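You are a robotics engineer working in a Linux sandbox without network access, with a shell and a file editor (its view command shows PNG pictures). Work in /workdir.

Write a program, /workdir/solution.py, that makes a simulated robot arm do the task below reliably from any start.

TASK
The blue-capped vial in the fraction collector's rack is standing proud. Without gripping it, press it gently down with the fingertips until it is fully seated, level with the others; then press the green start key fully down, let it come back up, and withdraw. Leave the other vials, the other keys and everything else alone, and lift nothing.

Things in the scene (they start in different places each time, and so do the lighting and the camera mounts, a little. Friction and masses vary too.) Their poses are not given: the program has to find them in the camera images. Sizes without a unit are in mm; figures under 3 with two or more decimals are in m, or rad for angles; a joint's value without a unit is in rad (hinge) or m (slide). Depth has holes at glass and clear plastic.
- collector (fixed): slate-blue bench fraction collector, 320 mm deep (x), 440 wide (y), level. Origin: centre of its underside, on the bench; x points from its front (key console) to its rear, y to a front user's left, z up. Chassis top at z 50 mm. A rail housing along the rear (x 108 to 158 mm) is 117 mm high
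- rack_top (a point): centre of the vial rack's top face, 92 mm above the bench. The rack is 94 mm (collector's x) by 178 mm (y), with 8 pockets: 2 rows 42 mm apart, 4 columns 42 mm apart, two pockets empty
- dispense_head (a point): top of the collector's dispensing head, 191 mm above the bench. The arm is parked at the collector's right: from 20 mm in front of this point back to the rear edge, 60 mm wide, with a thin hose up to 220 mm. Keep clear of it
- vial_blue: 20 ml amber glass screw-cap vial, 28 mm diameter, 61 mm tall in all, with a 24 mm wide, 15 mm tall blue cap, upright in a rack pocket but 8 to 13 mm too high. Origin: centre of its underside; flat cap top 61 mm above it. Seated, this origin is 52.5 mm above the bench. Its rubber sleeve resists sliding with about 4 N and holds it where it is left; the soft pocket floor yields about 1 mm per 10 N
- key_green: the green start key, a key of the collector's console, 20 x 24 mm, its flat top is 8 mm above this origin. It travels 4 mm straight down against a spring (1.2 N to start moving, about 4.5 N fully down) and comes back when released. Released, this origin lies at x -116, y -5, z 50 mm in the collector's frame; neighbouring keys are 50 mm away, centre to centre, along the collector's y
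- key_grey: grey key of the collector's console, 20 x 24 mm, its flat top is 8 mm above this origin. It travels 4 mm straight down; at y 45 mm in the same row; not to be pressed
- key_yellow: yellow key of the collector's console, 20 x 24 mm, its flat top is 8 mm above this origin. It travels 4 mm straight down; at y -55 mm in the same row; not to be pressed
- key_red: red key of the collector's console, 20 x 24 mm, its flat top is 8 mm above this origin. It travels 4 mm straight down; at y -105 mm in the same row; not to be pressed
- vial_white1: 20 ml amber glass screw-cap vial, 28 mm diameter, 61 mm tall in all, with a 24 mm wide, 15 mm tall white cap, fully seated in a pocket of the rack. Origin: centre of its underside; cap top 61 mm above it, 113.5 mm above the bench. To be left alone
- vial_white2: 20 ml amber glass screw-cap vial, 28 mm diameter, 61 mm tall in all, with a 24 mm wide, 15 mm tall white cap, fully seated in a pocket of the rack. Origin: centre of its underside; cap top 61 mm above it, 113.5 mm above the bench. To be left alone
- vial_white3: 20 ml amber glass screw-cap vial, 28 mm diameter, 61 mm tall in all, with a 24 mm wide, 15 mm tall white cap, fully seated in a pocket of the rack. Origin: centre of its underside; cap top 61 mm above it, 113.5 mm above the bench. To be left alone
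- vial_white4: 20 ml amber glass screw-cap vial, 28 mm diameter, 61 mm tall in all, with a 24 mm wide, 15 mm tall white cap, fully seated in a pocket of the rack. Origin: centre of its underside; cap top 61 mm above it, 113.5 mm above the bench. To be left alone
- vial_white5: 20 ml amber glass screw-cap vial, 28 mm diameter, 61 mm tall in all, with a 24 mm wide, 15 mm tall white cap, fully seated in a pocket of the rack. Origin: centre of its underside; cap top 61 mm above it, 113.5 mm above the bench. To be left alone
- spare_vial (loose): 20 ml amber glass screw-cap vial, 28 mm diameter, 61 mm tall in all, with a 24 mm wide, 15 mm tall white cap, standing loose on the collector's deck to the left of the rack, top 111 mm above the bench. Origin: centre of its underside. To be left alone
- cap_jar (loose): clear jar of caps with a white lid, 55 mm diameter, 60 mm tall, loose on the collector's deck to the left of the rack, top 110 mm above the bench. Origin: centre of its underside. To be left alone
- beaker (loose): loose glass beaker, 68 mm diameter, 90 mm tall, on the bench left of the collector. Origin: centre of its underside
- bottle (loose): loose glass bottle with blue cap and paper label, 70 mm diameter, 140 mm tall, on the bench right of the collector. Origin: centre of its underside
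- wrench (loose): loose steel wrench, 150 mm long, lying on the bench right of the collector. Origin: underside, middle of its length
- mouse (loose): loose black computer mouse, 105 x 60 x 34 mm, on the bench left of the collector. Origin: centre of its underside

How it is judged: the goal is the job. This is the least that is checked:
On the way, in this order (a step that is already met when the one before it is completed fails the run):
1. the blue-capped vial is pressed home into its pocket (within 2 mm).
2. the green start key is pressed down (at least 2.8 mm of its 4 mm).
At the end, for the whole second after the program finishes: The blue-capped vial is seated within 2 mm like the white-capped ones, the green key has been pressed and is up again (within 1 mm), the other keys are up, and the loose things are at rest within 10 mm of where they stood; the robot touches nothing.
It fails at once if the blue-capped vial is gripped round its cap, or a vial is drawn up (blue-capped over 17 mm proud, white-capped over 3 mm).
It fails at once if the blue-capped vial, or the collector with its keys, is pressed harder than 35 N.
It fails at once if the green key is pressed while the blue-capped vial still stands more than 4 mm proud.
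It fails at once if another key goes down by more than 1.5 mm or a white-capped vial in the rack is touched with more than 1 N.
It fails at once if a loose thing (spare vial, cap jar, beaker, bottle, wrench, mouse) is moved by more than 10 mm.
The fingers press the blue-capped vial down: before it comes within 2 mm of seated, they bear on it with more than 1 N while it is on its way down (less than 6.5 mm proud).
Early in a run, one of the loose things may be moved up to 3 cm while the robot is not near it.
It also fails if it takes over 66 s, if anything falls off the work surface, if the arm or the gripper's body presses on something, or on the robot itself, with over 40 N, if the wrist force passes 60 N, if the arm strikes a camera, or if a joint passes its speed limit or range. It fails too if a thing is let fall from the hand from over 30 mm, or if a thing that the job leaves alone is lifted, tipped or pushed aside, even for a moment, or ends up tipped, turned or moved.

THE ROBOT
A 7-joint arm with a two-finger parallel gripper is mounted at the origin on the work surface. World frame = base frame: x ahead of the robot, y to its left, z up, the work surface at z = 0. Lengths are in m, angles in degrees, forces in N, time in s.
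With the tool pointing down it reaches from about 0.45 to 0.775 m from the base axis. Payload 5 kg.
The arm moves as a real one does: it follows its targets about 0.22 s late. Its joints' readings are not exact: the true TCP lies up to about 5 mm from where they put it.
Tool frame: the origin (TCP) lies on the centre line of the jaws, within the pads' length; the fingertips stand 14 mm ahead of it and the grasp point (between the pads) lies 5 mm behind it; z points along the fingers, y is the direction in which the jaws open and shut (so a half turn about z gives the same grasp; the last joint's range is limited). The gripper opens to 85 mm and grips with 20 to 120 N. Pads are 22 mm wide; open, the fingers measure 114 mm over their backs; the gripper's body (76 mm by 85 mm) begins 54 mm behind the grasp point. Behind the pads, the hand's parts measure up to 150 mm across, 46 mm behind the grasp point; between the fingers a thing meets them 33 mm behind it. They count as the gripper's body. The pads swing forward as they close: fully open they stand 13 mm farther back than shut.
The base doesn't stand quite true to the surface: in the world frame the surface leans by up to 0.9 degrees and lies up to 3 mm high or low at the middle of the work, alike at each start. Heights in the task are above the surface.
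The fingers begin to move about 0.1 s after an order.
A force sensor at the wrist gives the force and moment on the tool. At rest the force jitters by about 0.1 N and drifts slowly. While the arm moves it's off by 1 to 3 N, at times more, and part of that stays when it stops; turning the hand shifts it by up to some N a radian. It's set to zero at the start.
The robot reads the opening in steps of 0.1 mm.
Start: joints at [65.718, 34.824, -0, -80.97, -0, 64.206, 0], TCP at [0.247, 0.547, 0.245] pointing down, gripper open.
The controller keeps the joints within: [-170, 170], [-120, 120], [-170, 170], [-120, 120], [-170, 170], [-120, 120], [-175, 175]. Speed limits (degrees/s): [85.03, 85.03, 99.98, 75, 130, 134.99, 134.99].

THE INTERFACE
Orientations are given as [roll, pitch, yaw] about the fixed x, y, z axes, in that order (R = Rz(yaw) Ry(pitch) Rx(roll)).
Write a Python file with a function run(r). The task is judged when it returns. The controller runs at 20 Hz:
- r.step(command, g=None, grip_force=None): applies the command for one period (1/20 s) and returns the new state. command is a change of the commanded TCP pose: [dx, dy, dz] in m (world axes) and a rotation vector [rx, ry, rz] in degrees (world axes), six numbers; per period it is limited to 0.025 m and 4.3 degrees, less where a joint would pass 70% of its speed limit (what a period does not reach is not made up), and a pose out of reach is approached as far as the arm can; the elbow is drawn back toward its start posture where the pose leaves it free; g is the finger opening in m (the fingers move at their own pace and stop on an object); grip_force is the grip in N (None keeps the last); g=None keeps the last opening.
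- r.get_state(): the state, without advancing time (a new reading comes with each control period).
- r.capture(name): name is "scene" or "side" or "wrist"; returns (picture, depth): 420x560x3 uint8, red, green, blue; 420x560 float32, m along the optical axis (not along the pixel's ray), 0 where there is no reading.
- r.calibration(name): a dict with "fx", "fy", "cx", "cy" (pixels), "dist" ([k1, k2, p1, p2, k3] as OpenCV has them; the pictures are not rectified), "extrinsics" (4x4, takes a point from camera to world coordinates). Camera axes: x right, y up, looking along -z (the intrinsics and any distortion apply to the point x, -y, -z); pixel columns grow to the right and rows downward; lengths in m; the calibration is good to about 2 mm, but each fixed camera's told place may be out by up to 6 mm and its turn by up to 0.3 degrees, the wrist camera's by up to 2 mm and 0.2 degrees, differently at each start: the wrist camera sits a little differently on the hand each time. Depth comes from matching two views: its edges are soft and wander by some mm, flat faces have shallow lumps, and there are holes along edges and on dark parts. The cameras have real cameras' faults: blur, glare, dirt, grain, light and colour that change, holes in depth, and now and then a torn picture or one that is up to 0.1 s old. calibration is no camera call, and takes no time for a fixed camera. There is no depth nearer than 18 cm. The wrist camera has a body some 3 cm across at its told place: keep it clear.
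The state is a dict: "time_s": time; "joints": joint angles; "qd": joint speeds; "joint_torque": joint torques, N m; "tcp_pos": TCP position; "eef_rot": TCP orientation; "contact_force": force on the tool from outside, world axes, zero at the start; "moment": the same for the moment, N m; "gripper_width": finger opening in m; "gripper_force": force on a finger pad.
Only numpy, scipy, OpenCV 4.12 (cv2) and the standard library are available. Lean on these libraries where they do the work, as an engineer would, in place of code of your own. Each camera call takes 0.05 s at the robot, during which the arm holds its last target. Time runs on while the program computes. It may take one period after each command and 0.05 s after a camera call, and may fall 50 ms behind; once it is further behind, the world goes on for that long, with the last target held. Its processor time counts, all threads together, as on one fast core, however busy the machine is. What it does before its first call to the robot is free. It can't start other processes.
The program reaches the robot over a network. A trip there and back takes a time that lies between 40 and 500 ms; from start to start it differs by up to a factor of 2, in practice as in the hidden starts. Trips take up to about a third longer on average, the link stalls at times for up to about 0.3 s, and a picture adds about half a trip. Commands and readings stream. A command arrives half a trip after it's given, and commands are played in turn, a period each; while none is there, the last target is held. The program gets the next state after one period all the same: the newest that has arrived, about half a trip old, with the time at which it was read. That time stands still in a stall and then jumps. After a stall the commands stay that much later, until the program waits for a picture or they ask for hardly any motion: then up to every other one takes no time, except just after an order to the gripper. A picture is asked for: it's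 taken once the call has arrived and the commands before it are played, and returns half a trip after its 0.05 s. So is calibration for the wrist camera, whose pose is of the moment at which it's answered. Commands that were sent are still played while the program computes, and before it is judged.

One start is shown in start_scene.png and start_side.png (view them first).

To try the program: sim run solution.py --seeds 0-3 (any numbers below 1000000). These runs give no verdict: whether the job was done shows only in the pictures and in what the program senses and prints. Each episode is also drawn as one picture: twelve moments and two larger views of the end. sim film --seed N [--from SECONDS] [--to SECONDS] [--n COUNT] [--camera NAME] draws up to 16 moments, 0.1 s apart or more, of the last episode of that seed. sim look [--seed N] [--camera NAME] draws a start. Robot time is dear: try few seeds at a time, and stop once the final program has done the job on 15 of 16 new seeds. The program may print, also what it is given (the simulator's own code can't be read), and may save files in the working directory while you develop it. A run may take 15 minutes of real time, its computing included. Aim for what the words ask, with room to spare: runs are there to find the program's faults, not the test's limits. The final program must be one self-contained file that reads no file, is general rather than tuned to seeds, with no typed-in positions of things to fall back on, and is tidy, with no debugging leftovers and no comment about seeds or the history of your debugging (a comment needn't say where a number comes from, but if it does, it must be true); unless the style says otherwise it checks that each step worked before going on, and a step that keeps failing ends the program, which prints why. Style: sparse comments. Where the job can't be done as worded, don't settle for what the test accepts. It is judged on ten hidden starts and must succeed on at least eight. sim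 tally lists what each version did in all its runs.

View /workdir/start_scene.png

View /workdir/start_side.png

```bash
cd /workdir; ls -la; sim --help; sim run --help; sim look --help; nproc; python3 -V
```

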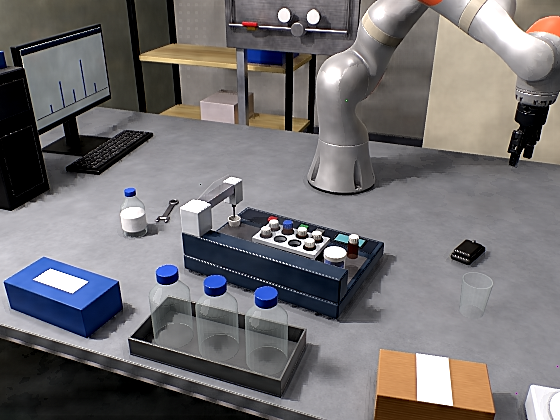

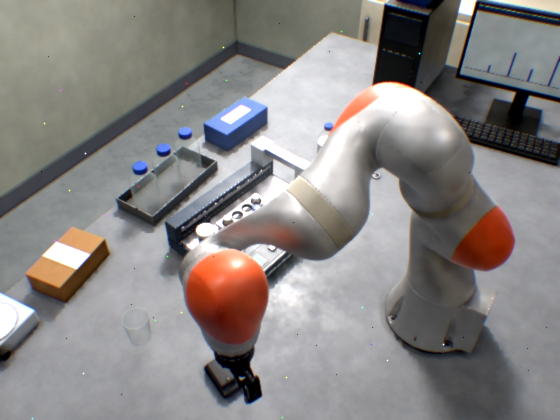

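```text
total 608
drwxr-xr-x  3 agent agent   4096 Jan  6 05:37 .
drwxr-xr-x 23 root  root    4096 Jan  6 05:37 ..
drwxr-xr-x  2 agent agent   4096 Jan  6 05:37 pics
-rw-r--r--  1 agent agent 323358 Jan  1  1970 start_scene.png
-rw-r--r--  1 agent agent 282648 Jan  1  1970 start_side.png
usage: sim [-h] {run,look,film,tally} ...

positional arguments:
  {run,look,film,tally}

options:
  -h, --help            show this help message and exit
usage: sim run [-h] [--seeds SEEDS] [--film] program

positional arguments:
  program

options:
  -h, --help     show this help message and exit
  --seeds SEEDS
  --film
usage: sim look [-h] [--seed SEED] [--camera CAMERA]

options:
  -h, --help       show this help message and exit
  --seed SEED
  --camera CAMERA
4
Python 3.13.15
```

```bash
cd /workdir; mkdir -p data; cat > probe.py <<'E'
import numpy as np, pickle, time
def run(r):
    s=r.get_state(); print(s)
    out={}
    for n in ['scene','side','wrist']:
        out[n]=(*r.capture(n), r.calibration(n)); print(n,out[n][2], r.get_state()['time_s'])
    out['state']=s
    pickle.dump(out,open('data/start_%d.pkl'%(time.time()*10%1e7),'wb'))
E
sim run probe.py --seeds 0; ls data pics; for s in 1 2 3 4 5 6; do sim look --seed $s --camera scene; done
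```

```text
seed 0: ran (4.0 s)
  peaks (forces smoothed over 0.04 s; joint_speed as a share of its limit): {'wrist_N': 0.03, 'joint_speed': 0.0}
  printed:
    {'time_s': 0.0, 'joints': array([ 6.57181679e+01,  3.48243303e+01,  1.88487832e-04, -8.09703411e+01,
            1.21480388e-06,  6.42054531e+01,  1.83265711e-04]), 'qd': array([-0.08882887, -0.03309373, -0.07143202,  0.01465314,  0.04450047,
            0.15830469,  0.01123708]), 'joint_torque': array([-1.53142351e-01, -5.84518545e+01, -6.02380743e-01,  2.37342618e+01,
           -6.47414844e-01,  3.81915881e-02,  1.31354429e-02]), 'tcp_pos': array([0.24672909, 0.54691115, 0.2453219 ]), 'eef_rot': array([-1.79999891e+02,  1.24454412e-04,  6.57181388e+01]), 'contact_force': array([0., 0., 0.]), 'moment': array([-0.00142449, -0.00092141, -0.00214265]), 'gripper_force': 0.0, 'gripper_width': 0.085426}
    scene {'fx': 539.5833333333334, 'fy': 539.5833333333334, 'cx': 279.5, 'cy': 209.5, 'dist': array([0., 0., 0., 0., 0.]), 'extrinsics': array([[-0.34111675, -0.44002106,  0.83067493,  1.72503303],
           [ 0.93989525, -0.17410447,  0.29374232,  0.41045873],
           [ 0.01537141,  0.88094784,  0.47296365,  0.82611588],
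           [ 0.        ,  0.        ,  0.        ,  1.        ]])} 0.5167
    side {'fx': 530.4833333333333, 'fy': 530.0283333333334, 'cx': 279.55833333333334, 'cy': 204.99666666666664, 'dist': array([0., 0., 0., 0., 0.]), 'extrinsics': array([[-0.84849967,  0.37437509, -0.37402087, -0.07772392],
           [-0.52913102, -0.58912165,  0.61070127,  0.92131798],
           [ 0.00828755,  0.71608587,  0.697963  ,  1.22467375],
           [ 0.        ,  0.        ,  0.        ,  1.        ]])} 1.3
    wrist {'fx': 533.75, 'fy': 533.75, 'cx': 279.58750000000003, 'cy': 219.65, 'dist': array([0.0198, 0.    , 0.    , 0.    , 0.    ]), 'extrinsics': array([[ 9.11576389e-01,  3.96782991e-01,  1.07664964e-01,
             2.56041523e-01],
           [-4.11129834e-01,  8.79211819e-01,  2.40746417e-01,
             6.16349920e-01],
           [ 8.63774490e-04, -2.63723028e-01,  9.64598061e-01,
             3.73006769e-01],
           [ 0.00000000e+00,  0.00000000e+00,  0.00000000e+00,
             1.00000000e+00]])} 2.4833
1 run
data:
start_2142232.pkl

pics:
picture: /workdir/pics/look_1.png
picture: /workdir/pics/look_2.png
picture: /workdir/pics/look_3.png
picture: /workdir/pics/look_4.png
picture: /workdir/pics/look_5.png
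picture: /workdir/pics/look_6.png
```

```bash
cd /workdir; python3 -c "
import cv2,numpy as np,pickle,glob
im=[cv2.imread(f'pics/look_{i}.png') for i in range(1,7)]
print(im[0].shape)
cv2.imwrite('m.png',np.vstack([np.hstack(im[:3]),np.hstack(im[3:])]))
d=pickle.load(open(glob.glob('data/start*')[0],'rb'))
rows=[]
for n in ['scene','side','wrist']:
    p,z,c=d[n]
    zz=cv2.applyColorMap(np.uint8((z*600)%256),cv2.COLORMAP_TURBO); zz[z==0]=0
    rows.append(np.vstack([p[...,::-1],zz]))
cv2.imwrite('m2.png',np.hstack(rows))
"; python3 -c "import matplotlib"; ls pics
```

View /workdir/m.png

View /workdir/m2.png

```text
(420, 560, 3)
look_1.png
look_2.png
look_3.png
look_4.png
look_5.png
look_6.png
Traceback (most recent call last):
  File "<string>", line 1, in <module>
    import matplotlib
ModuleNotFoundError: No module named 'matplotlib'
```

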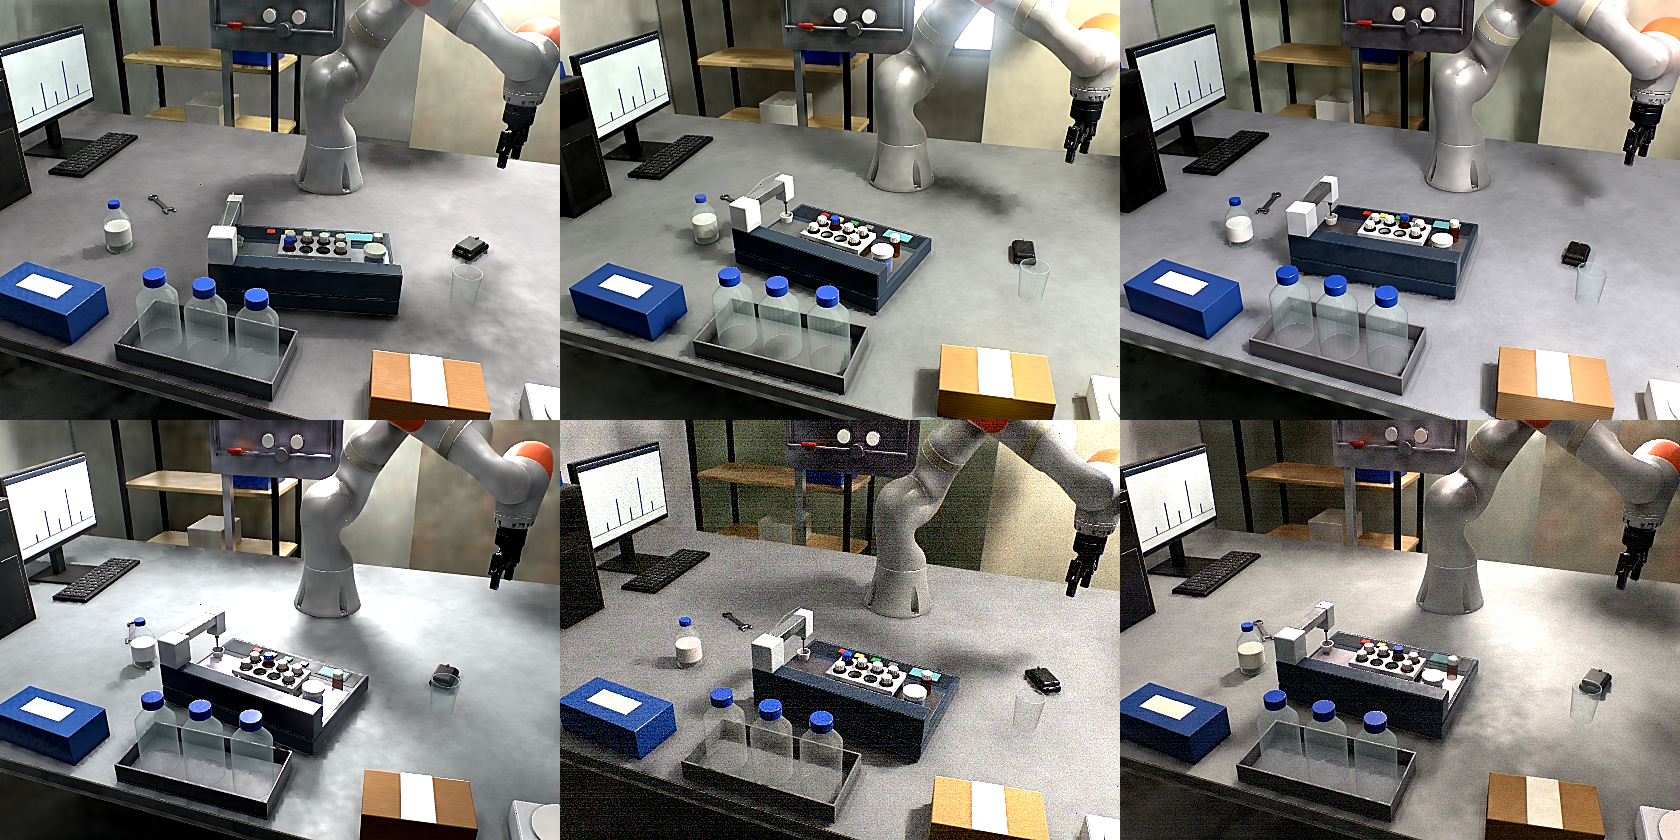

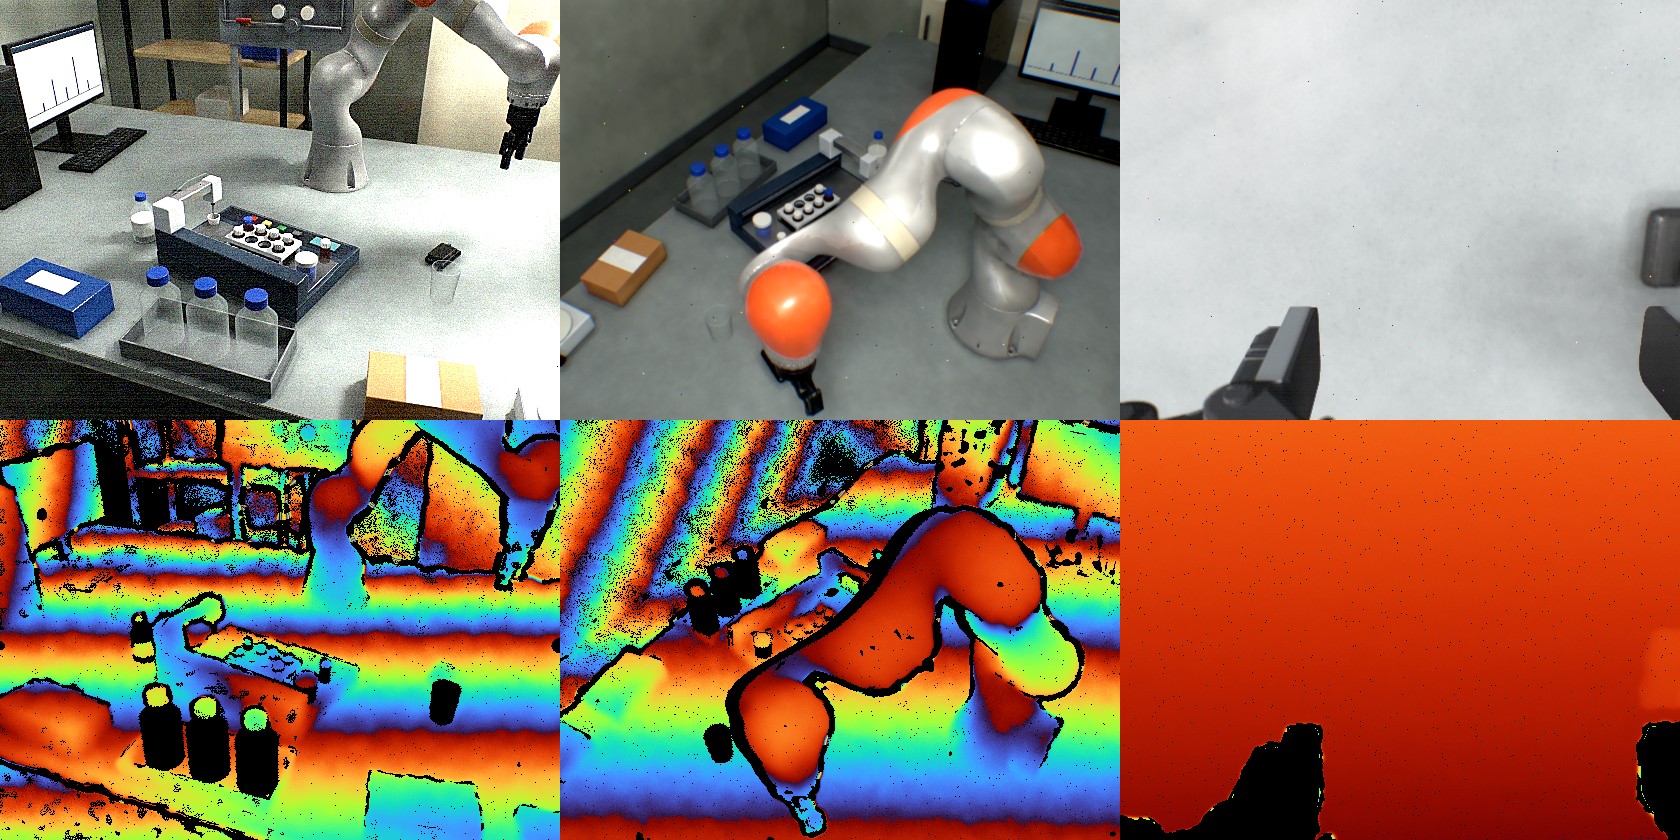

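```bash
cd /workdir; cat > lib.py <<'E'
import cv2,numpy as np,pickle,glob
def cloud(z,c):
    K=np.array([[c['fx'],0,c['cx']],[0,c['fy'],c['cy']],[0,0,1]])
    v,u=np.mgrid[:420,:560]
    n=cv2.undistortPoints(np.stack([u,v],-1).reshape(-1,1,2).astype(np.float32),K,c['dist']).reshape(420,560,2)
    P=np.stack([n[...,0]*z,-n[...,1]*z,-z],-1)
    T=c['extrinsics']; return P@T[:3,:3].T+T[:3,3]
def top(p,z,c,res=0.002,x0=0.3,x1=1.0,y0=-0.4,y1=0.4,rad=1):
    P=cloud(z,c)[z>0];C=p[z>0]
    o=np.argsort(P[:,2]);P=P[o];C=C[o]
    H=int((x1-x0)/res);W=int((y1-y0)/res)
    i=((x1-P[:,0])/res).astype(int);j=((y1-P[:,1])/res).astype(int)
    k=(i>=0)&(i<H)&(j>=0)&(j<W)
    im=np.zeros((H,W,3),np.uint8);h=np.zeros((H,W),np.uint8)
    im[i[k],j[k]]=C[k][:,::-1];h[i[k],j[k]]=np.clip(P[k,2]*1100+20,1,255)
    hh=cv2.applyColorMap(h,cv2.COLORMAP_TURBO);hh[h==0]=0
    return np.hstack([im,hh])
E
python3 -c "
from lib import *
d=pickle.load(open(glob.glob('data/start*')[0],'rb'))
cv2.imwrite('m.png',cv2.resize(np.vstack([top(*d['scene'],res=.005),top(*d['side'],res=.005)]),None,fx=4,fy=4,interpolation=0))
"
```

View /workdir/m.png

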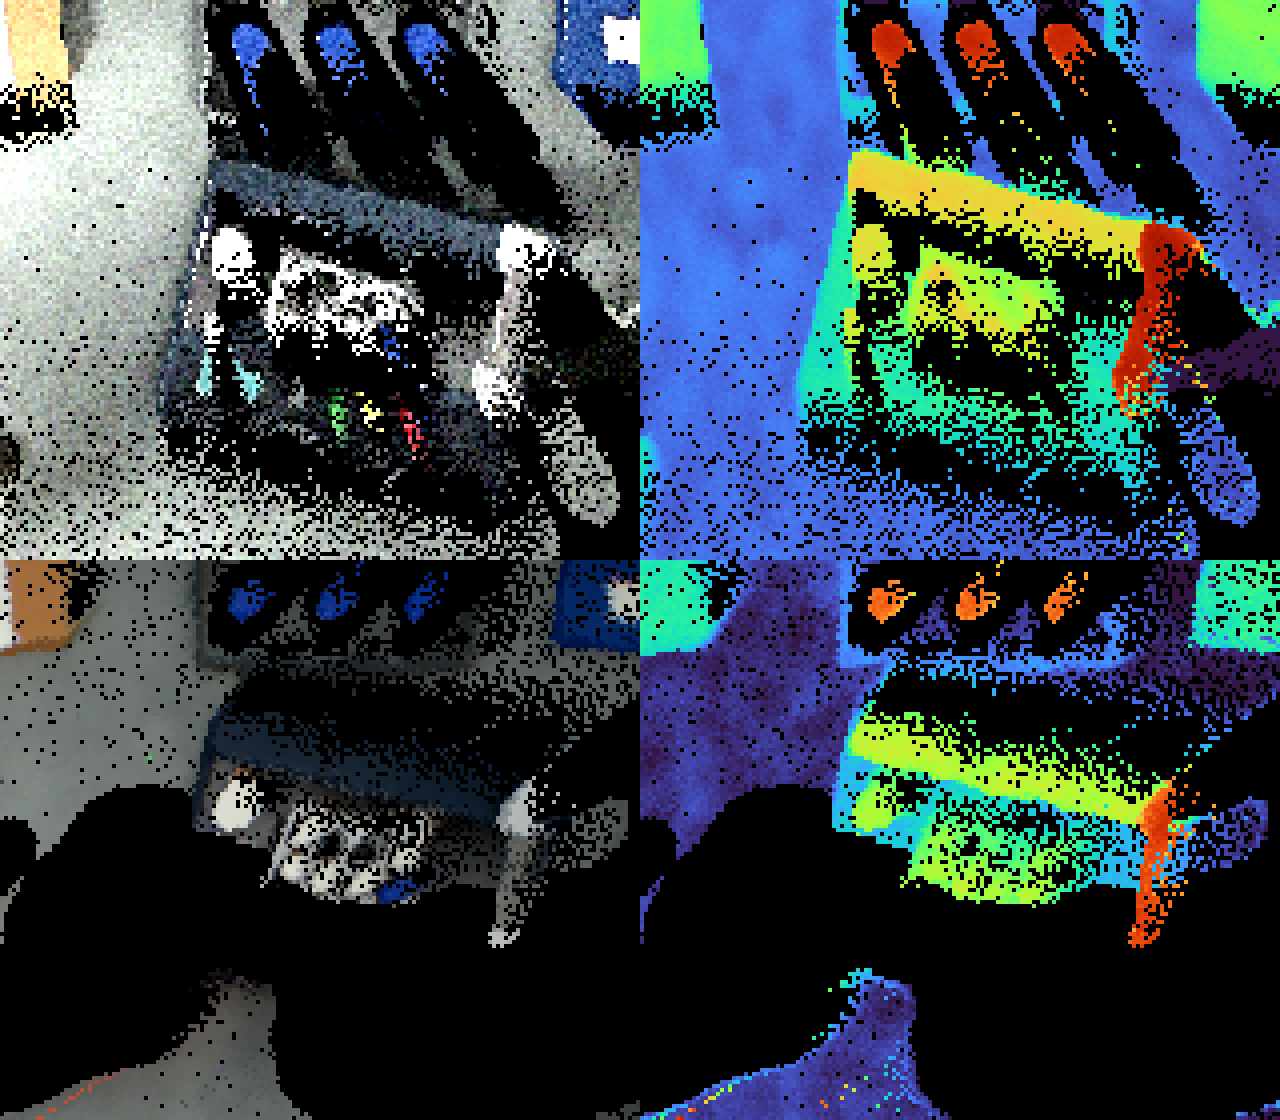

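```bash
cd /workdir; cat > base.py <<'E'
import cv2
import numpy as np
from scipy.spatial.transform import Rotation

cv2.setNumThreads(1)
DT = 0.05

def rot2(deg):
    a = np.radians(deg)
    return np.array([[np.cos(a), -np.sin(a)], [np.sin(a), np.cos(a)]])

class View:
    def __init__(self, rgb, depth, cal):
        self.rgb, self.depth = rgb, depth
        self.K = np.array([[cal["fx"], 0, cal["cx"]], [0, cal["fy"], cal["cy"]], [0, 0, 1]])
        self.dist = np.asarray(cal["dist"], float)
        pose = np.asarray(cal["extrinsics"])
        self.R, self.eye = pose[:3, :3] * [1, -1, -1], pose[:3, 3]
    def rays(self, uv):
        n = cv2.undistortPoints(np.asarray(uv, float).reshape(-1, 1, 2), self.K, self.dist)[:, 0]
        return np.c_[n, np.ones(len(n))] @ self.R.T
    def points(self, mask):
        v, u = np.nonzero(mask & (self.depth > 0))
        return self.eye + self.rays(np.c_[u, v]) * self.depth[v, u, None]

def find_collector(view):
    pts = view.points(view.depth < 2.5)
    pts = pts[(np.abs(pts[:, 0] - 0.6) < 0.45) & (np.abs(pts[:, 1]) < 0.6)]
    A = np.c_[pts[:, :2], np.ones(len(pts))]
    h = pts[:, 2]
    for band in (0.04, 0.02, 0.01):
        near = np.abs(h) < band
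        h = pts[:, 2] - A @ np.linalg.lstsq(A[near], pts[near, 2], rcond=None)[0]
    cell = 0.01
    edges = np.arange(0.15, 1.051, cell), np.arange(-0.6, 0.601, cell)
    layers = np.dstack([np.histogram2d(*pts[(h > lo) & (h < hi), :2].T, edges)[0] > 0
                        for lo, hi in ((-0.015, 0.015), (0.035, 0.065), (0.105, 0.13))]).astype(np.float32)
    half = 30
    grid = np.moveaxis(np.mgrid[-half:half + 1, -half:half + 1], 0, -1) * cell
    best = (-np.inf,)
    for yaw in range(-90, 91, 3):
        x, y = np.moveaxis(grid @ rot2(yaw), -1, 0)
        body = (np.abs(x) < 0.16) & (np.abs(y) < 0.22)
        rail = body & (x > 0.108)
        model = np.dstack([-1.0 * body, body & ~rail, 3.0 * rail]).astype(np.float32)
        _, score, _, (j, i) = cv2.minMaxLoc(cv2.matchTemplate(layers, model, cv2.TM_CCORR))
        if score > best[0]:
            best = score, np.array([edges[0][i + half], edges[1][j + half]]) + cell / 2, yaw
    return best

class Arm:
    def __init__(self, r):
        self.r = r
        self.state = r.get_state()
        self.pos = np.array(self.state["tcp_pos"])
        self.rot = Rotation.from_euler("xyz", self.state["eef_rot"], degrees=True)
    def step(self, d=(0,0,0), w=(0,0,0), g=None):
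        self.state = self.r.step([*d,*w], g)
        self.pos = self.pos + d
        self.rot = Rotation.from_rotvec(w, degrees=True) * self.rot
    def move(self, pos, yaw, speed=0.3, g=None):
        d = np.asarray(pos) - self.pos
        w = (Rotation.from_euler("xyz", [180,0,yaw], degrees=True) * self.rot.inv()).as_rotvec(degrees=True)
        n = int(max(np.linalg.norm(d)/speed, np.linalg.norm(w)/45, 0.4)/DT)
        for s in np.diff(0.5-0.5*np.cos(np.linspace(0,np.pi,n+1))):
            self.step(d*s, w*s, g)
    def wait(self,t):
        for _ in range(int(t/DT)): self.step()
E
python3 -c "
from lib import *; from base import *; import time
d=pickle.load(open(glob.glob('data/start*')[0],'rb'))
for n in ['scene','side']:
  t=time.time();print(find_collector(View(*d[n])),time.time()-t)
"
cat base.py > probe.py; cat >> probe.py <<'E'
import pickle,time
def run(r):
    a=Arm(r); out={}
    def cap(k,n):
        out[k]=(*r.capture(n), r.calibration(n)); s=r.get_state(); out[k+'_s']=s
        print(k,s['time_s'],s['tcp_pos'].round(4),a.pos.round(4),s['eef_rot'].round(2),s['contact_force'].round(2),s['joints'].round(1),s['gripper_width'])
    cap('scene','scene')
    sc,c,yaw=find_collector(View(*out['scene'])); print(sc,c,yaw)
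    p=c+rot2(yaw)@[-0.03,0]
    a.move([*p,0.33],yaw,0.2,g=0); a.wait(1); cap('w0','wrist')
    a.move([*p,0.22],yaw,0.15); a.wait(1); cap('w1','wrist')
    p=c+rot2(yaw)@[-0.116,0]
    a.move([*p,0.16],yaw,0.15); a.wait(1); cap('w2','wrist'); cap('scene2','scene'); cap('side2','side')
    pickle.dump(out,open('data/look_%d.pkl'%(time.time()*100%1e8),'wb'))
E
```

```text
(1092.0, array([ 0.595, -0.045]), -12) 0.27550816535949707
(784.0, array([ 0.605, -0.045]), -15) 0.24375653266906738
```

```bash
cd /workdir; sim run probe.py --seeds 4-5; python3 -c "
from lib import *
rows=[]
for f in sorted(glob.glob('data/look*')):
  d=pickle.load(open(f,'rb'));cols=[]
  for n in ['w0','w1','w2']:
    p,z,c=d[n]
    zz=cv2.applyColorMap(np.uint8(np.clip(cloud(z,c)[...,2]*1700,0,255)),cv2.COLORMAP_TURBO); zz[z==0]=0
    cols.append(np.vstack([p[...,::-1],zz]))
  rows.append(np.hstack(cols))
cv2.imwrite('m.png',np.vstack(rows))
"
```

View /workdir/m.png

```text
seed 4: ran (13.61 s, 0.16 s of it while the program computed)
  peaks (forces smoothed over 0.04 s; joint_speed as a share of its limit): {'wrist_N': 1.55, 'joint_speed': 0.49}
  printed:
    scene 0.3583 [0.2467 0.5469 0.2453] [0.2467 0.5469 0.2453] [-180.      0.     65.72] [ 0.08 -0.15  0.09] [ 65.7  34.8   0.  -81.    0.   64.2   0. ] 0.085426
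    1091.0 [ 0.625 -0.005] -12
    w0 5.8917 [0.5957 0.0012 0.33  ] [0.5957 0.0012 0.33  ] [180.  -0. -12.] [ 0.3   1.04 -0.34] [  7.2  30.4 -11.  -75.6   5.7  74.5   8.2] 0.0
    w1 8.5 [0.5957 0.0012 0.22  ] [0.5957 0.0012 0.22  ] [180.   0. -12.] [ 0.35  1.07 -0.23] [  3.7  36.   -5.4 -83.2   3.7  60.9   9.6] 0.0
    w2 11.05 [0.5115 0.0191 0.16  ] [0.5115 0.0191 0.16  ] [180.  -0. -12.] [0.19 0.95 0.14] [   4.3   31.5   -2.9 -101.5    2.    47.    12.5] 0.0
    scene2 11.5 [0.5115 0.0191 0.16  ] [0.5115 0.0191 0.16  ] [180.   0. -12.] [0.35 0.87 0.12] [   4.3   31.5   -2.9 -101.5    2.    47.    12.5] 0.0
    side2 12.1583 [0.5115 0.0191 0.16  ] [0.5115 0.0191 0.16  ] [-180.   -0.  -12.] [0.33 0.96 0.12] [   4.3   31.5   -2.9 -101.5    2.    47.    12.5] 0.0
seed 5: ran (12.77 s, 0.16 s of it while the program computed)
  peaks (forces smoothed over 0.04 s; joint_speed as a share of its limit): {'wrist_N': 1.57, 'joint_speed': 0.5}
  printed:
    scene 0.4667 [0.2467 0.5469 0.2453] [0.2467 0.5469 0.2453] [-180.      0.     65.72] [-0.12 -0.09  0.01] [ 65.7  34.8  -0.  -81.    0.   64.2  -0. ] 0.085426
    1084.0 [0.615 0.055] -6
    w0 5.4667 [0.5852 0.0581 0.33  ] [0.5852 0.0581 0.33  ] [180.  -0.  -6.] [ 0.73 -0.45  0.15] [ 12.6  29.4 -10.5 -77.2   5.4  73.9   7.9] 0.0
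    w1 7.9583 [0.5852 0.0581 0.22  ] [0.5852 0.0581 0.22  ] [180.  -0.  -6.] [ 0.4  -0.31 -0.15] [  9.2  35.1  -5.2 -84.8   3.5  60.3   9.2] 0.0
    w2 10.4333 [0.4996 0.0671 0.16  ] [0.4996 0.0671 0.16  ] [180.  -0.  -6.] [ 0.84 -0.31  0.07] [   9.8   30.7   -2.8 -102.9    1.9   46.4   12.1] 0.0
    scene2 10.9083 [0.4996 0.0671 0.16  ] [0.4996 0.0671 0.16  ] [180.  -0.  -6.] [ 0.62 -0.31  0.09] [   9.8   30.7   -2.8 -102.9    1.9   46.4   12.1] 0.0
    side2 11.3417 [0.4996 0.0671 0.16  ] [0.4996 0.0671 0.16  ] [180.   0.  -6.] [ 0.84 -0.39  0.22] [   9.8   30.7   -2.8 -102.9    1.9   46.4   12.1] 0.0
seed 4 drawn, picture: /workdir/pics/film_3_4.png
seed 5 drawn, picture: /workdir/pics/film_3_5.png
2 run
```

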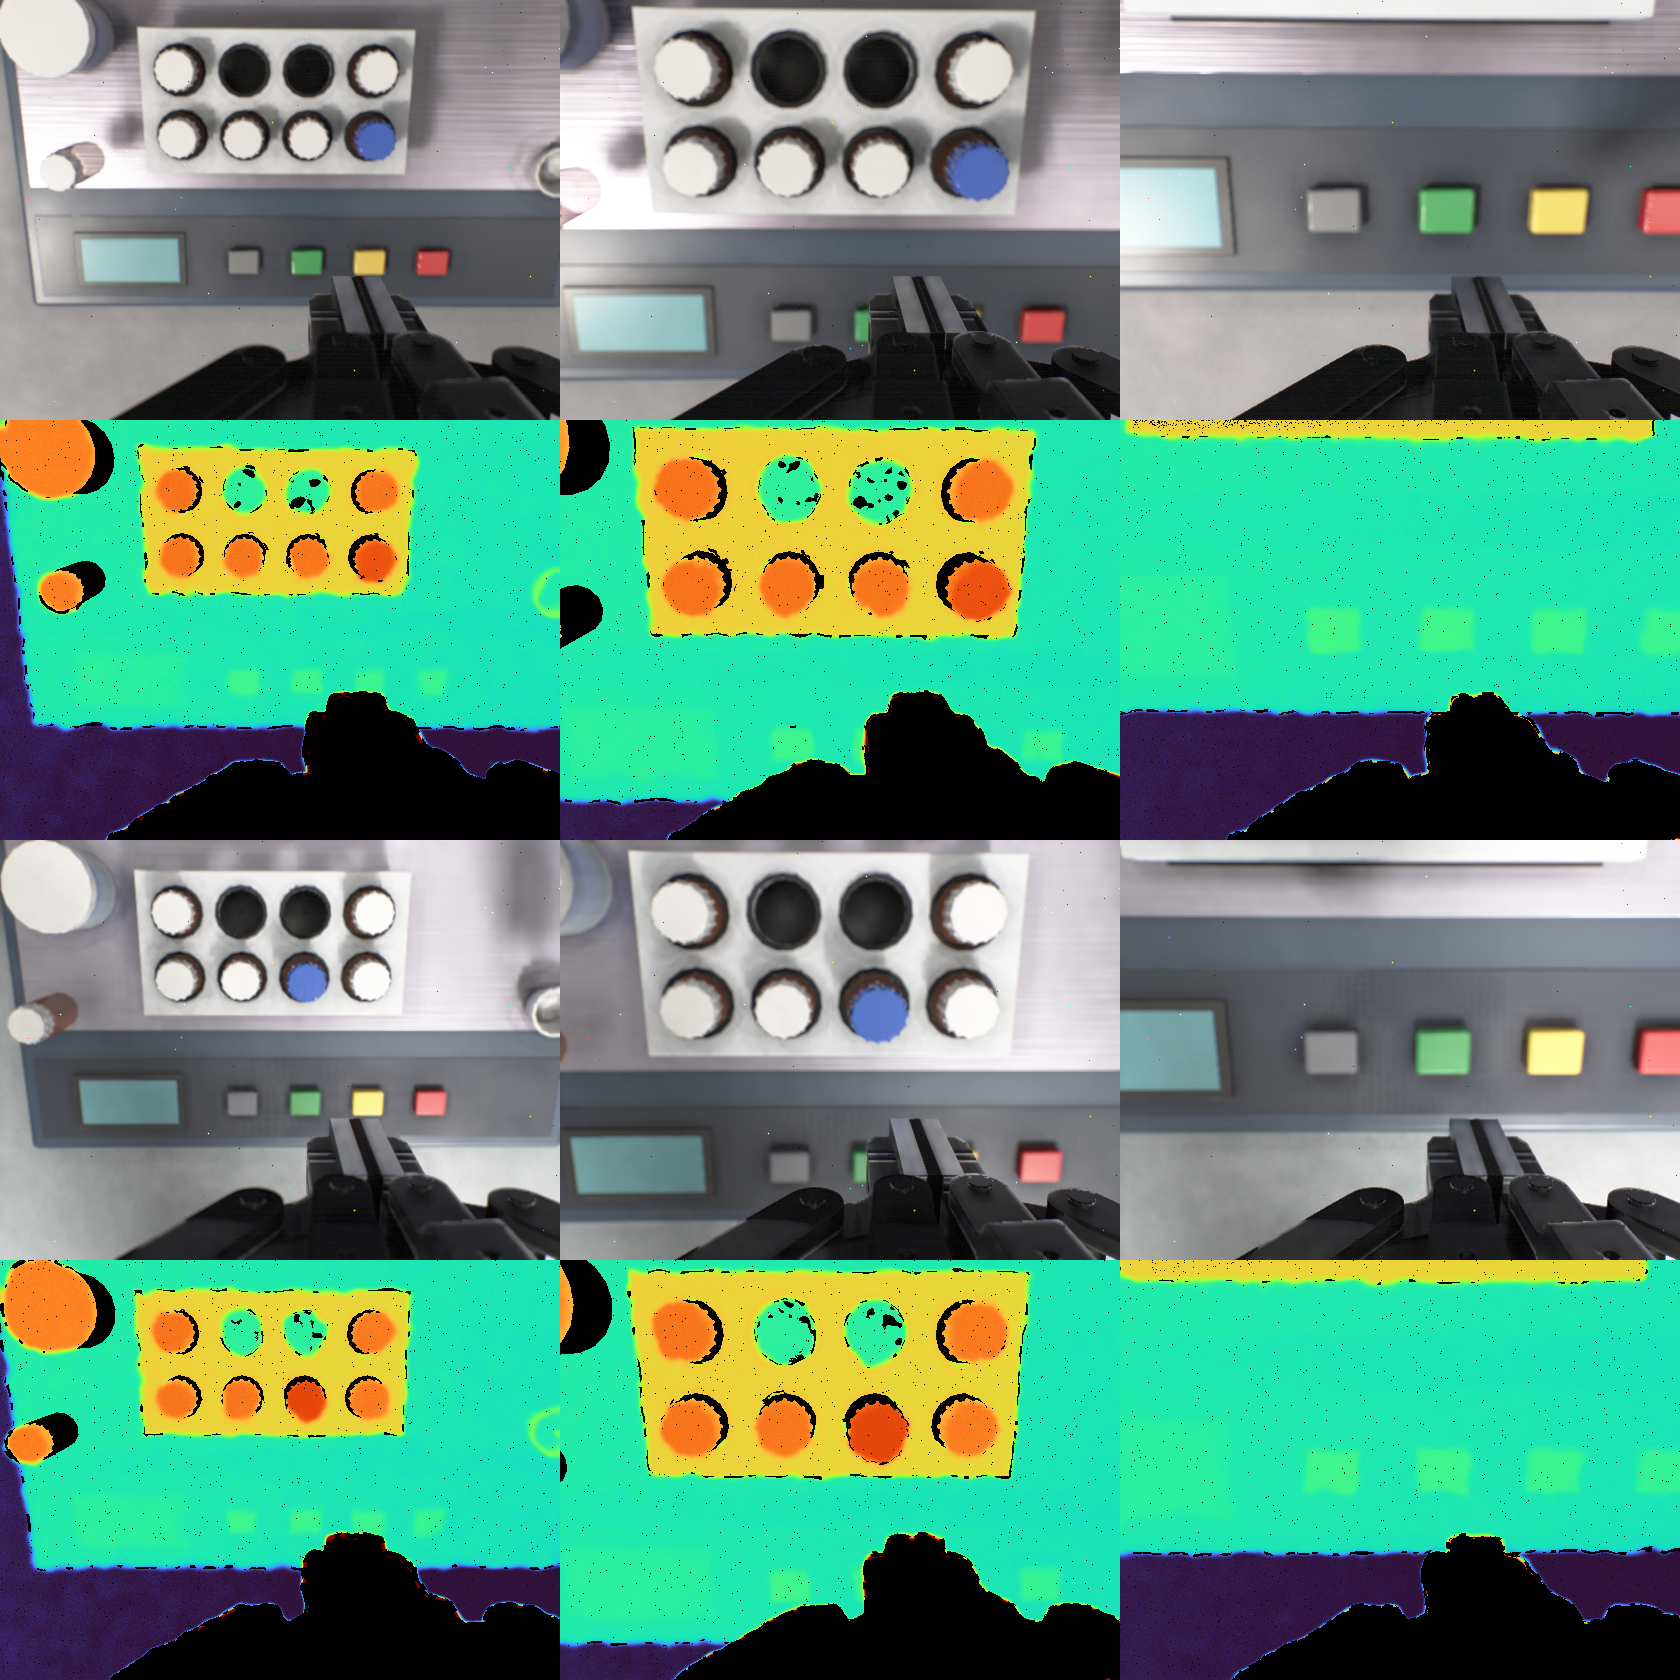

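```bash
cd /workdir; cat > an.py <<'E'
from lib import *; from base import *
np.set_printoptions(precision=1,suppress=True)
for f in sorted(glob.glob('data/look*')):
  d=pickle.load(open(f,'rb'))
  sc,c,yaw=find_collector(View(*d['scene'])); print(f,c,yaw)
  P=View(*d['scene']).points(d['scene'][1]>0); L=(P[:,:2]-c)@rot2(yaw); k=(np.abs(L)<[.17,.25]).all(1)&(P[:,2]>.16)&(P[:,2]<.25)
  print('head',np.percentile(L[k]*1e3,[1,50,99],axis=0).T)
  for n in ['w0','w1','w2']:
    v=View(*d[n]); P=cloud(v.depth,d[n][2]); hsv=cv2.cvtColor(cv2.medianBlur(v.rgb,3),cv2.COLOR_RGB2HSV)
    s=d[n+'_s']; R=Rotation.from_euler('xyz',s['eef_rot'],degrees=True).as_matrix()
    tip=s['tcp_pos']+np.array([[.011,-.007,.014],[.011,0,.014],[.011,.007,.014]])@R.T
    print(n,'cam in tool',R.T@(v.eye-s['tcp_pos'])*1e3,'tip px',cv2.projectPoints((tip-v.eye)@v.R,np.zeros(3),np.zeros(3),v.K,v.dist)[0].ravel())
    for nm,m in [('blue',cv2.inRange(hsv,(100,110,60),(130,255,255))),('green',cv2.inRange(hsv,(45,60,50),(82,255,255))),('yellow',cv2.inRange(hsv,(15,60,50),(35,255,255))),('caps',np.uint8((P[...,2]>.104)&(P[...,2]<.135)&(v.depth>0)))]:
      N,l,st,_=cv2.connectedComponentsWithStats(m)
      for i in range(1,N):
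        if st[i,4]>200:
          p=v.points(l==i); z=np.median(p[:,2]); print('  ',nm,st[i,4],p.mean(0)*1e3,round(z*1e3,1),np.percentile(p[:,2]*1e3,[10,25,75,90]),'loc',(p.mean(0)[:2]-c)@rot2(yaw)*1e3,np.median(hsv[l==i],0))
d=pickle.load(open(sorted(glob.glob('data/look*'))[0],'rb'));e=pickle.load(open(sorted(glob.glob('data/look*'))[1],'rb'))
cv2.imwrite('m.png',cv2.resize(np.hstack([x['w2'][0][250:350,300:430,::-1] for x in (d,e)]),None,fx=6,fy=6,interpolation=0))
E
python3 an.py
```

View /workdir/m.png

View /workdir/pics/film_3_4.png

```text
data/look_21456424.pkl [0.6 0.1] -6
head [[ -60.    98.4  165.3]
 [-218.2 -180.3 -156.6]]
w0 cam in tool [  67.1  -20.1 -127.7] tip px [325.2 278.8 349.9 278.8 374.6 278.8]
   blue 1158 [607.5  15.4 121. ] 121.7 [117.9 120.5 122.4 123. ] loc [ -3.3 -40.2] [113. 142. 178.]
   green 809 [508.7  64.4  57.4] 57.7 [54.8 56.4 58.5 59.1] loc [-106.7   -1.8] [ 65. 115. 155.]
   yellow 884 [504.5  14.8  57.1] 57.2 [53.1 55.1 58.2 59.3] loc [-105.6  -51.5] [ 23. 145. 222.]
   caps 6059 [690.9 208.9 112.2] 112.5 [110.7 111.8 113.1 113.6] loc [ 59.4 161. ] [ 17.  10. 235.]
   caps 1369 [662.5 134.5 113.7] 114.7 [109.3 112.8 115.4 116.1] loc [39. 84.] [ 17.  11. 234.]
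   caps 1397 [649.   10.7 113.2] 114.1 [109.  112.6 114.9 115.4] loc [ 38.5 -40.5] [ 17.  10. 228.]
   caps 1254 [621.6 139.  113.2] 114.4 [108.2 112.1 115.2 115.8] loc [-2.2 84.2] [ 17.  10. 234.]
   caps 1182 [612.4  56.2 113.2] 114.0 [109.7 112.7 114.7 115.2] loc [-2.7  0.9] [ 17.  10. 228.]
   caps 1208 [617.   98.1 113. ] 114.0 [108.5 112.1 114.8 115.5] loc [-2.5 43.1] [ 16.  11. 229.]
   caps 1445 [607.   15.2 119.2] 121.2 [111.9 117.7 122.2 122.8] loc [ -3.8 -40.4] [113. 141. 177.]
   caps 1212 [607.9 219.  111.4] 112.5 [106.7 110.3 113.3 113.9] loc [-24.2 162.3] [ 17.   8. 242.]
w1 cam in tool [  67.1  -20.1 -127.7] tip px [325.2 278.8 349.9 278.8 374.6 278.8]
   blue 2454 [607.3  15.9 121.4] 122.0 [118.7 121.2 122.6 123.1] loc [ -3.6 -39.7] [113. 137. 182.]
   green 503 [518.7  73.9  75.5] 59.4 [ 56.6  58.   73.8 126.9] loc [-97.7   8.7] [ 65. 111. 158.]
   caps 286 [686.5 185.3 106. ] 105.8 [104.4 104.9 106.9 107.7] loc [ 57.5 137. ] [  8.   9. 123.]
   caps 3185 [662.6 134.7 114. ] 115.1 [109.4 113.7 115.7 116.2] loc [39.  84.2] [ 15.  11. 235.]
   caps 3004 [648.9  11.2 113.1] 114.2 [108.  112.7 114.9 115.4] loc [ 38.3 -40. ] [ 17.  10. 232.]
   caps 2532 [617.1  98.2 113.7] 114.7 [109.7 113.5 115.3 115.7] loc [-2.4 43.2] [ 17.  11. 231.]
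   caps 2523 [612.3  56.8 113.1] 114.2 [108.6 112.6 114.8 115.3] loc [-2.8  1.6] [ 17.  10. 231.]
   caps 2798 [621.2 139.4 113.6] 114.9 [108.2 112.9 115.5 116. ] loc [-2.7 84.5] [ 17.  10. 236.]
   caps 2997 [607.8  15.8 119.8] 121.7 [112.8 118.5 122.4 123. ] loc [ -3.1 -39.8] [113. 136. 182.]
w2 cam in tool [  67.1  -20.1 -127.7] tip px [325.2 278.8 349.9 278.8 374.6 278.8]
   green 2658 [508.2  65.3  57.9] 58.6 [54.7 57.2 59.2 59.7] loc [-107.3   -0.9] [ 64. 115. 183.]
   yellow 2864 [502.9  16.2  57.4] 58.1 [53.9 56.4 58.8 59.3] loc [-107.4  -50.3] [ 25. 130. 245.]
data/look_21456517.pkl [ 0.6 -0. ] -12
head [[ -50.8   93.1  160.3]
 [-220.1 -172.4 -151.7]]
w0 cam in tool [  67.1  -20.1 -127.7] tip px [325.2 278.8 349.9 278.8 374.6 278.8]
   blue 1138 [621.5  -0.9 122.7] 124.3 [117.  123.1 125.  125.6] loc [-4.2  3.3] [112. 138. 212.]
   green 825 [519.9  17.1  56.9] 57.4 [54.  55.6 58.3 58.9] loc [-107.4   -0.2] [ 63.  87. 180.]
   yellow 887 [511.  -31.7  57.5] 57.5 [53.9 56.1 58.4 59.1] loc [-105.9  -49.8] [ 27. 104. 253.]
   caps 6495 [710.3 141.7 111.8] 112.2 [110.  111.4 112.8 113.3] loc [ 52.9 161.2] [ 17.   8. 230.]
   caps 1354 [680.4  71.6 113.4] 114.4 [108.7 112.5 115.2 115.8] loc [38.3 86.4] [ 18.   6. 241.]
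   caps 1372 [654.2 -50.3 112.6] 113.2 [109.1 112.  114.  114.6] loc [ 38.  -38.2] [ 20.   3. 253.]
   caps 1264 [613.5 -41.5 112.2] 113.1 [108.  111.4 113.9 114.4] loc [ -3.7 -38.1] [ 15.   2. 253.]
   caps 1209 [639.4  80.4 112.7] 114.0 [107.2 110.8 115.  115.7] loc [-3.6 86.5] [ 17.   8. 232.]
   caps 1179 [630.7  39.8 112.8] 113.9 [108.3 111.8 114.7 115.2] loc [-3.7 45. ] [ 18.   5. 247.]
   caps 1284 [621.8  -1.2 122.1] 124.1 [114.3 121.6 124.9 125.5] loc [-3.9  3.1] [112. 137. 212.]
   caps 1138 [631.4 181.9 111.6] 112.6 [106.6 110.6 113.4 113.9] loc [-32.6 184.1] [ 20.  11. 215.]
w1 cam in tool [  67.1  -20.1 -127.7] tip px [325.2 278.8 349.9 278.8 374.6 278.8]
   blue 2327 [621.8  -0.8 124.2] 124.7 [123.  124.  125.2 125.6] loc [-4.   3.5] [112. 138. 202.]
   green 489 [526.   25.5  65.6] 57.7 [53.  55.7 61.8 86.1] loc [-103.2    9.3] [ 63.  80. 159.]
   caps 444 [701.9 119.  107.1] 106.9 [104.6 105.4 108.6 109.8] loc [ 49.4 137.3] [ 13.   7. 175.]
   caps 3032 [680.   71.  113.4] 114.5 [108.4 113.  115.1 115.6] loc [38.  85.8] [ 17.   8. 234.]
   caps 2960 [653.9 -49.6 112.5] 113.4 [108.2 112.3 114.1 114.5] loc [ 37.6 -37.6] [ 20.   3. 251.]
   caps 2510 [631.1  39.4 113.2] 114.0 [109.7 112.8 114.7 115.1] loc [-3.3 44.7] [ 18.   6. 238.]
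   caps 2667 [639.6  79.8 113.2] 114.5 [107.8 112.5 115.1 115.6] loc [-3.3 85.9] [ 19.   9. 221.]
   caps 2797 [622.3  -0.7 123.1] 124.5 [118.8 123.2 125.1 125.6] loc [-3.6  3.6] [112. 138. 202.]
   caps 2451 [613.7 -41.1 111.9] 113.0 [107.1 111.1 113.7 114.3] loc [ -3.6 -37.7] [ 20.   3. 252.]
w2 cam in tool [  67.1  -20.1 -127.7] tip px [325.2 278.8 349.9 278.8 374.6 278.8]
   green 2588 [519.7  18.2  57.4] 58.0 [54.5 56.9 58.6 59.1] loc [-107.8    0.8] [ 64.  94. 200.]
   yellow 2802 [509.4 -30.2  56.7] 57.4 [53.3 55.7 58.1 58.6] loc [-107.8  -48.7] [ 29.  93. 255.]
```

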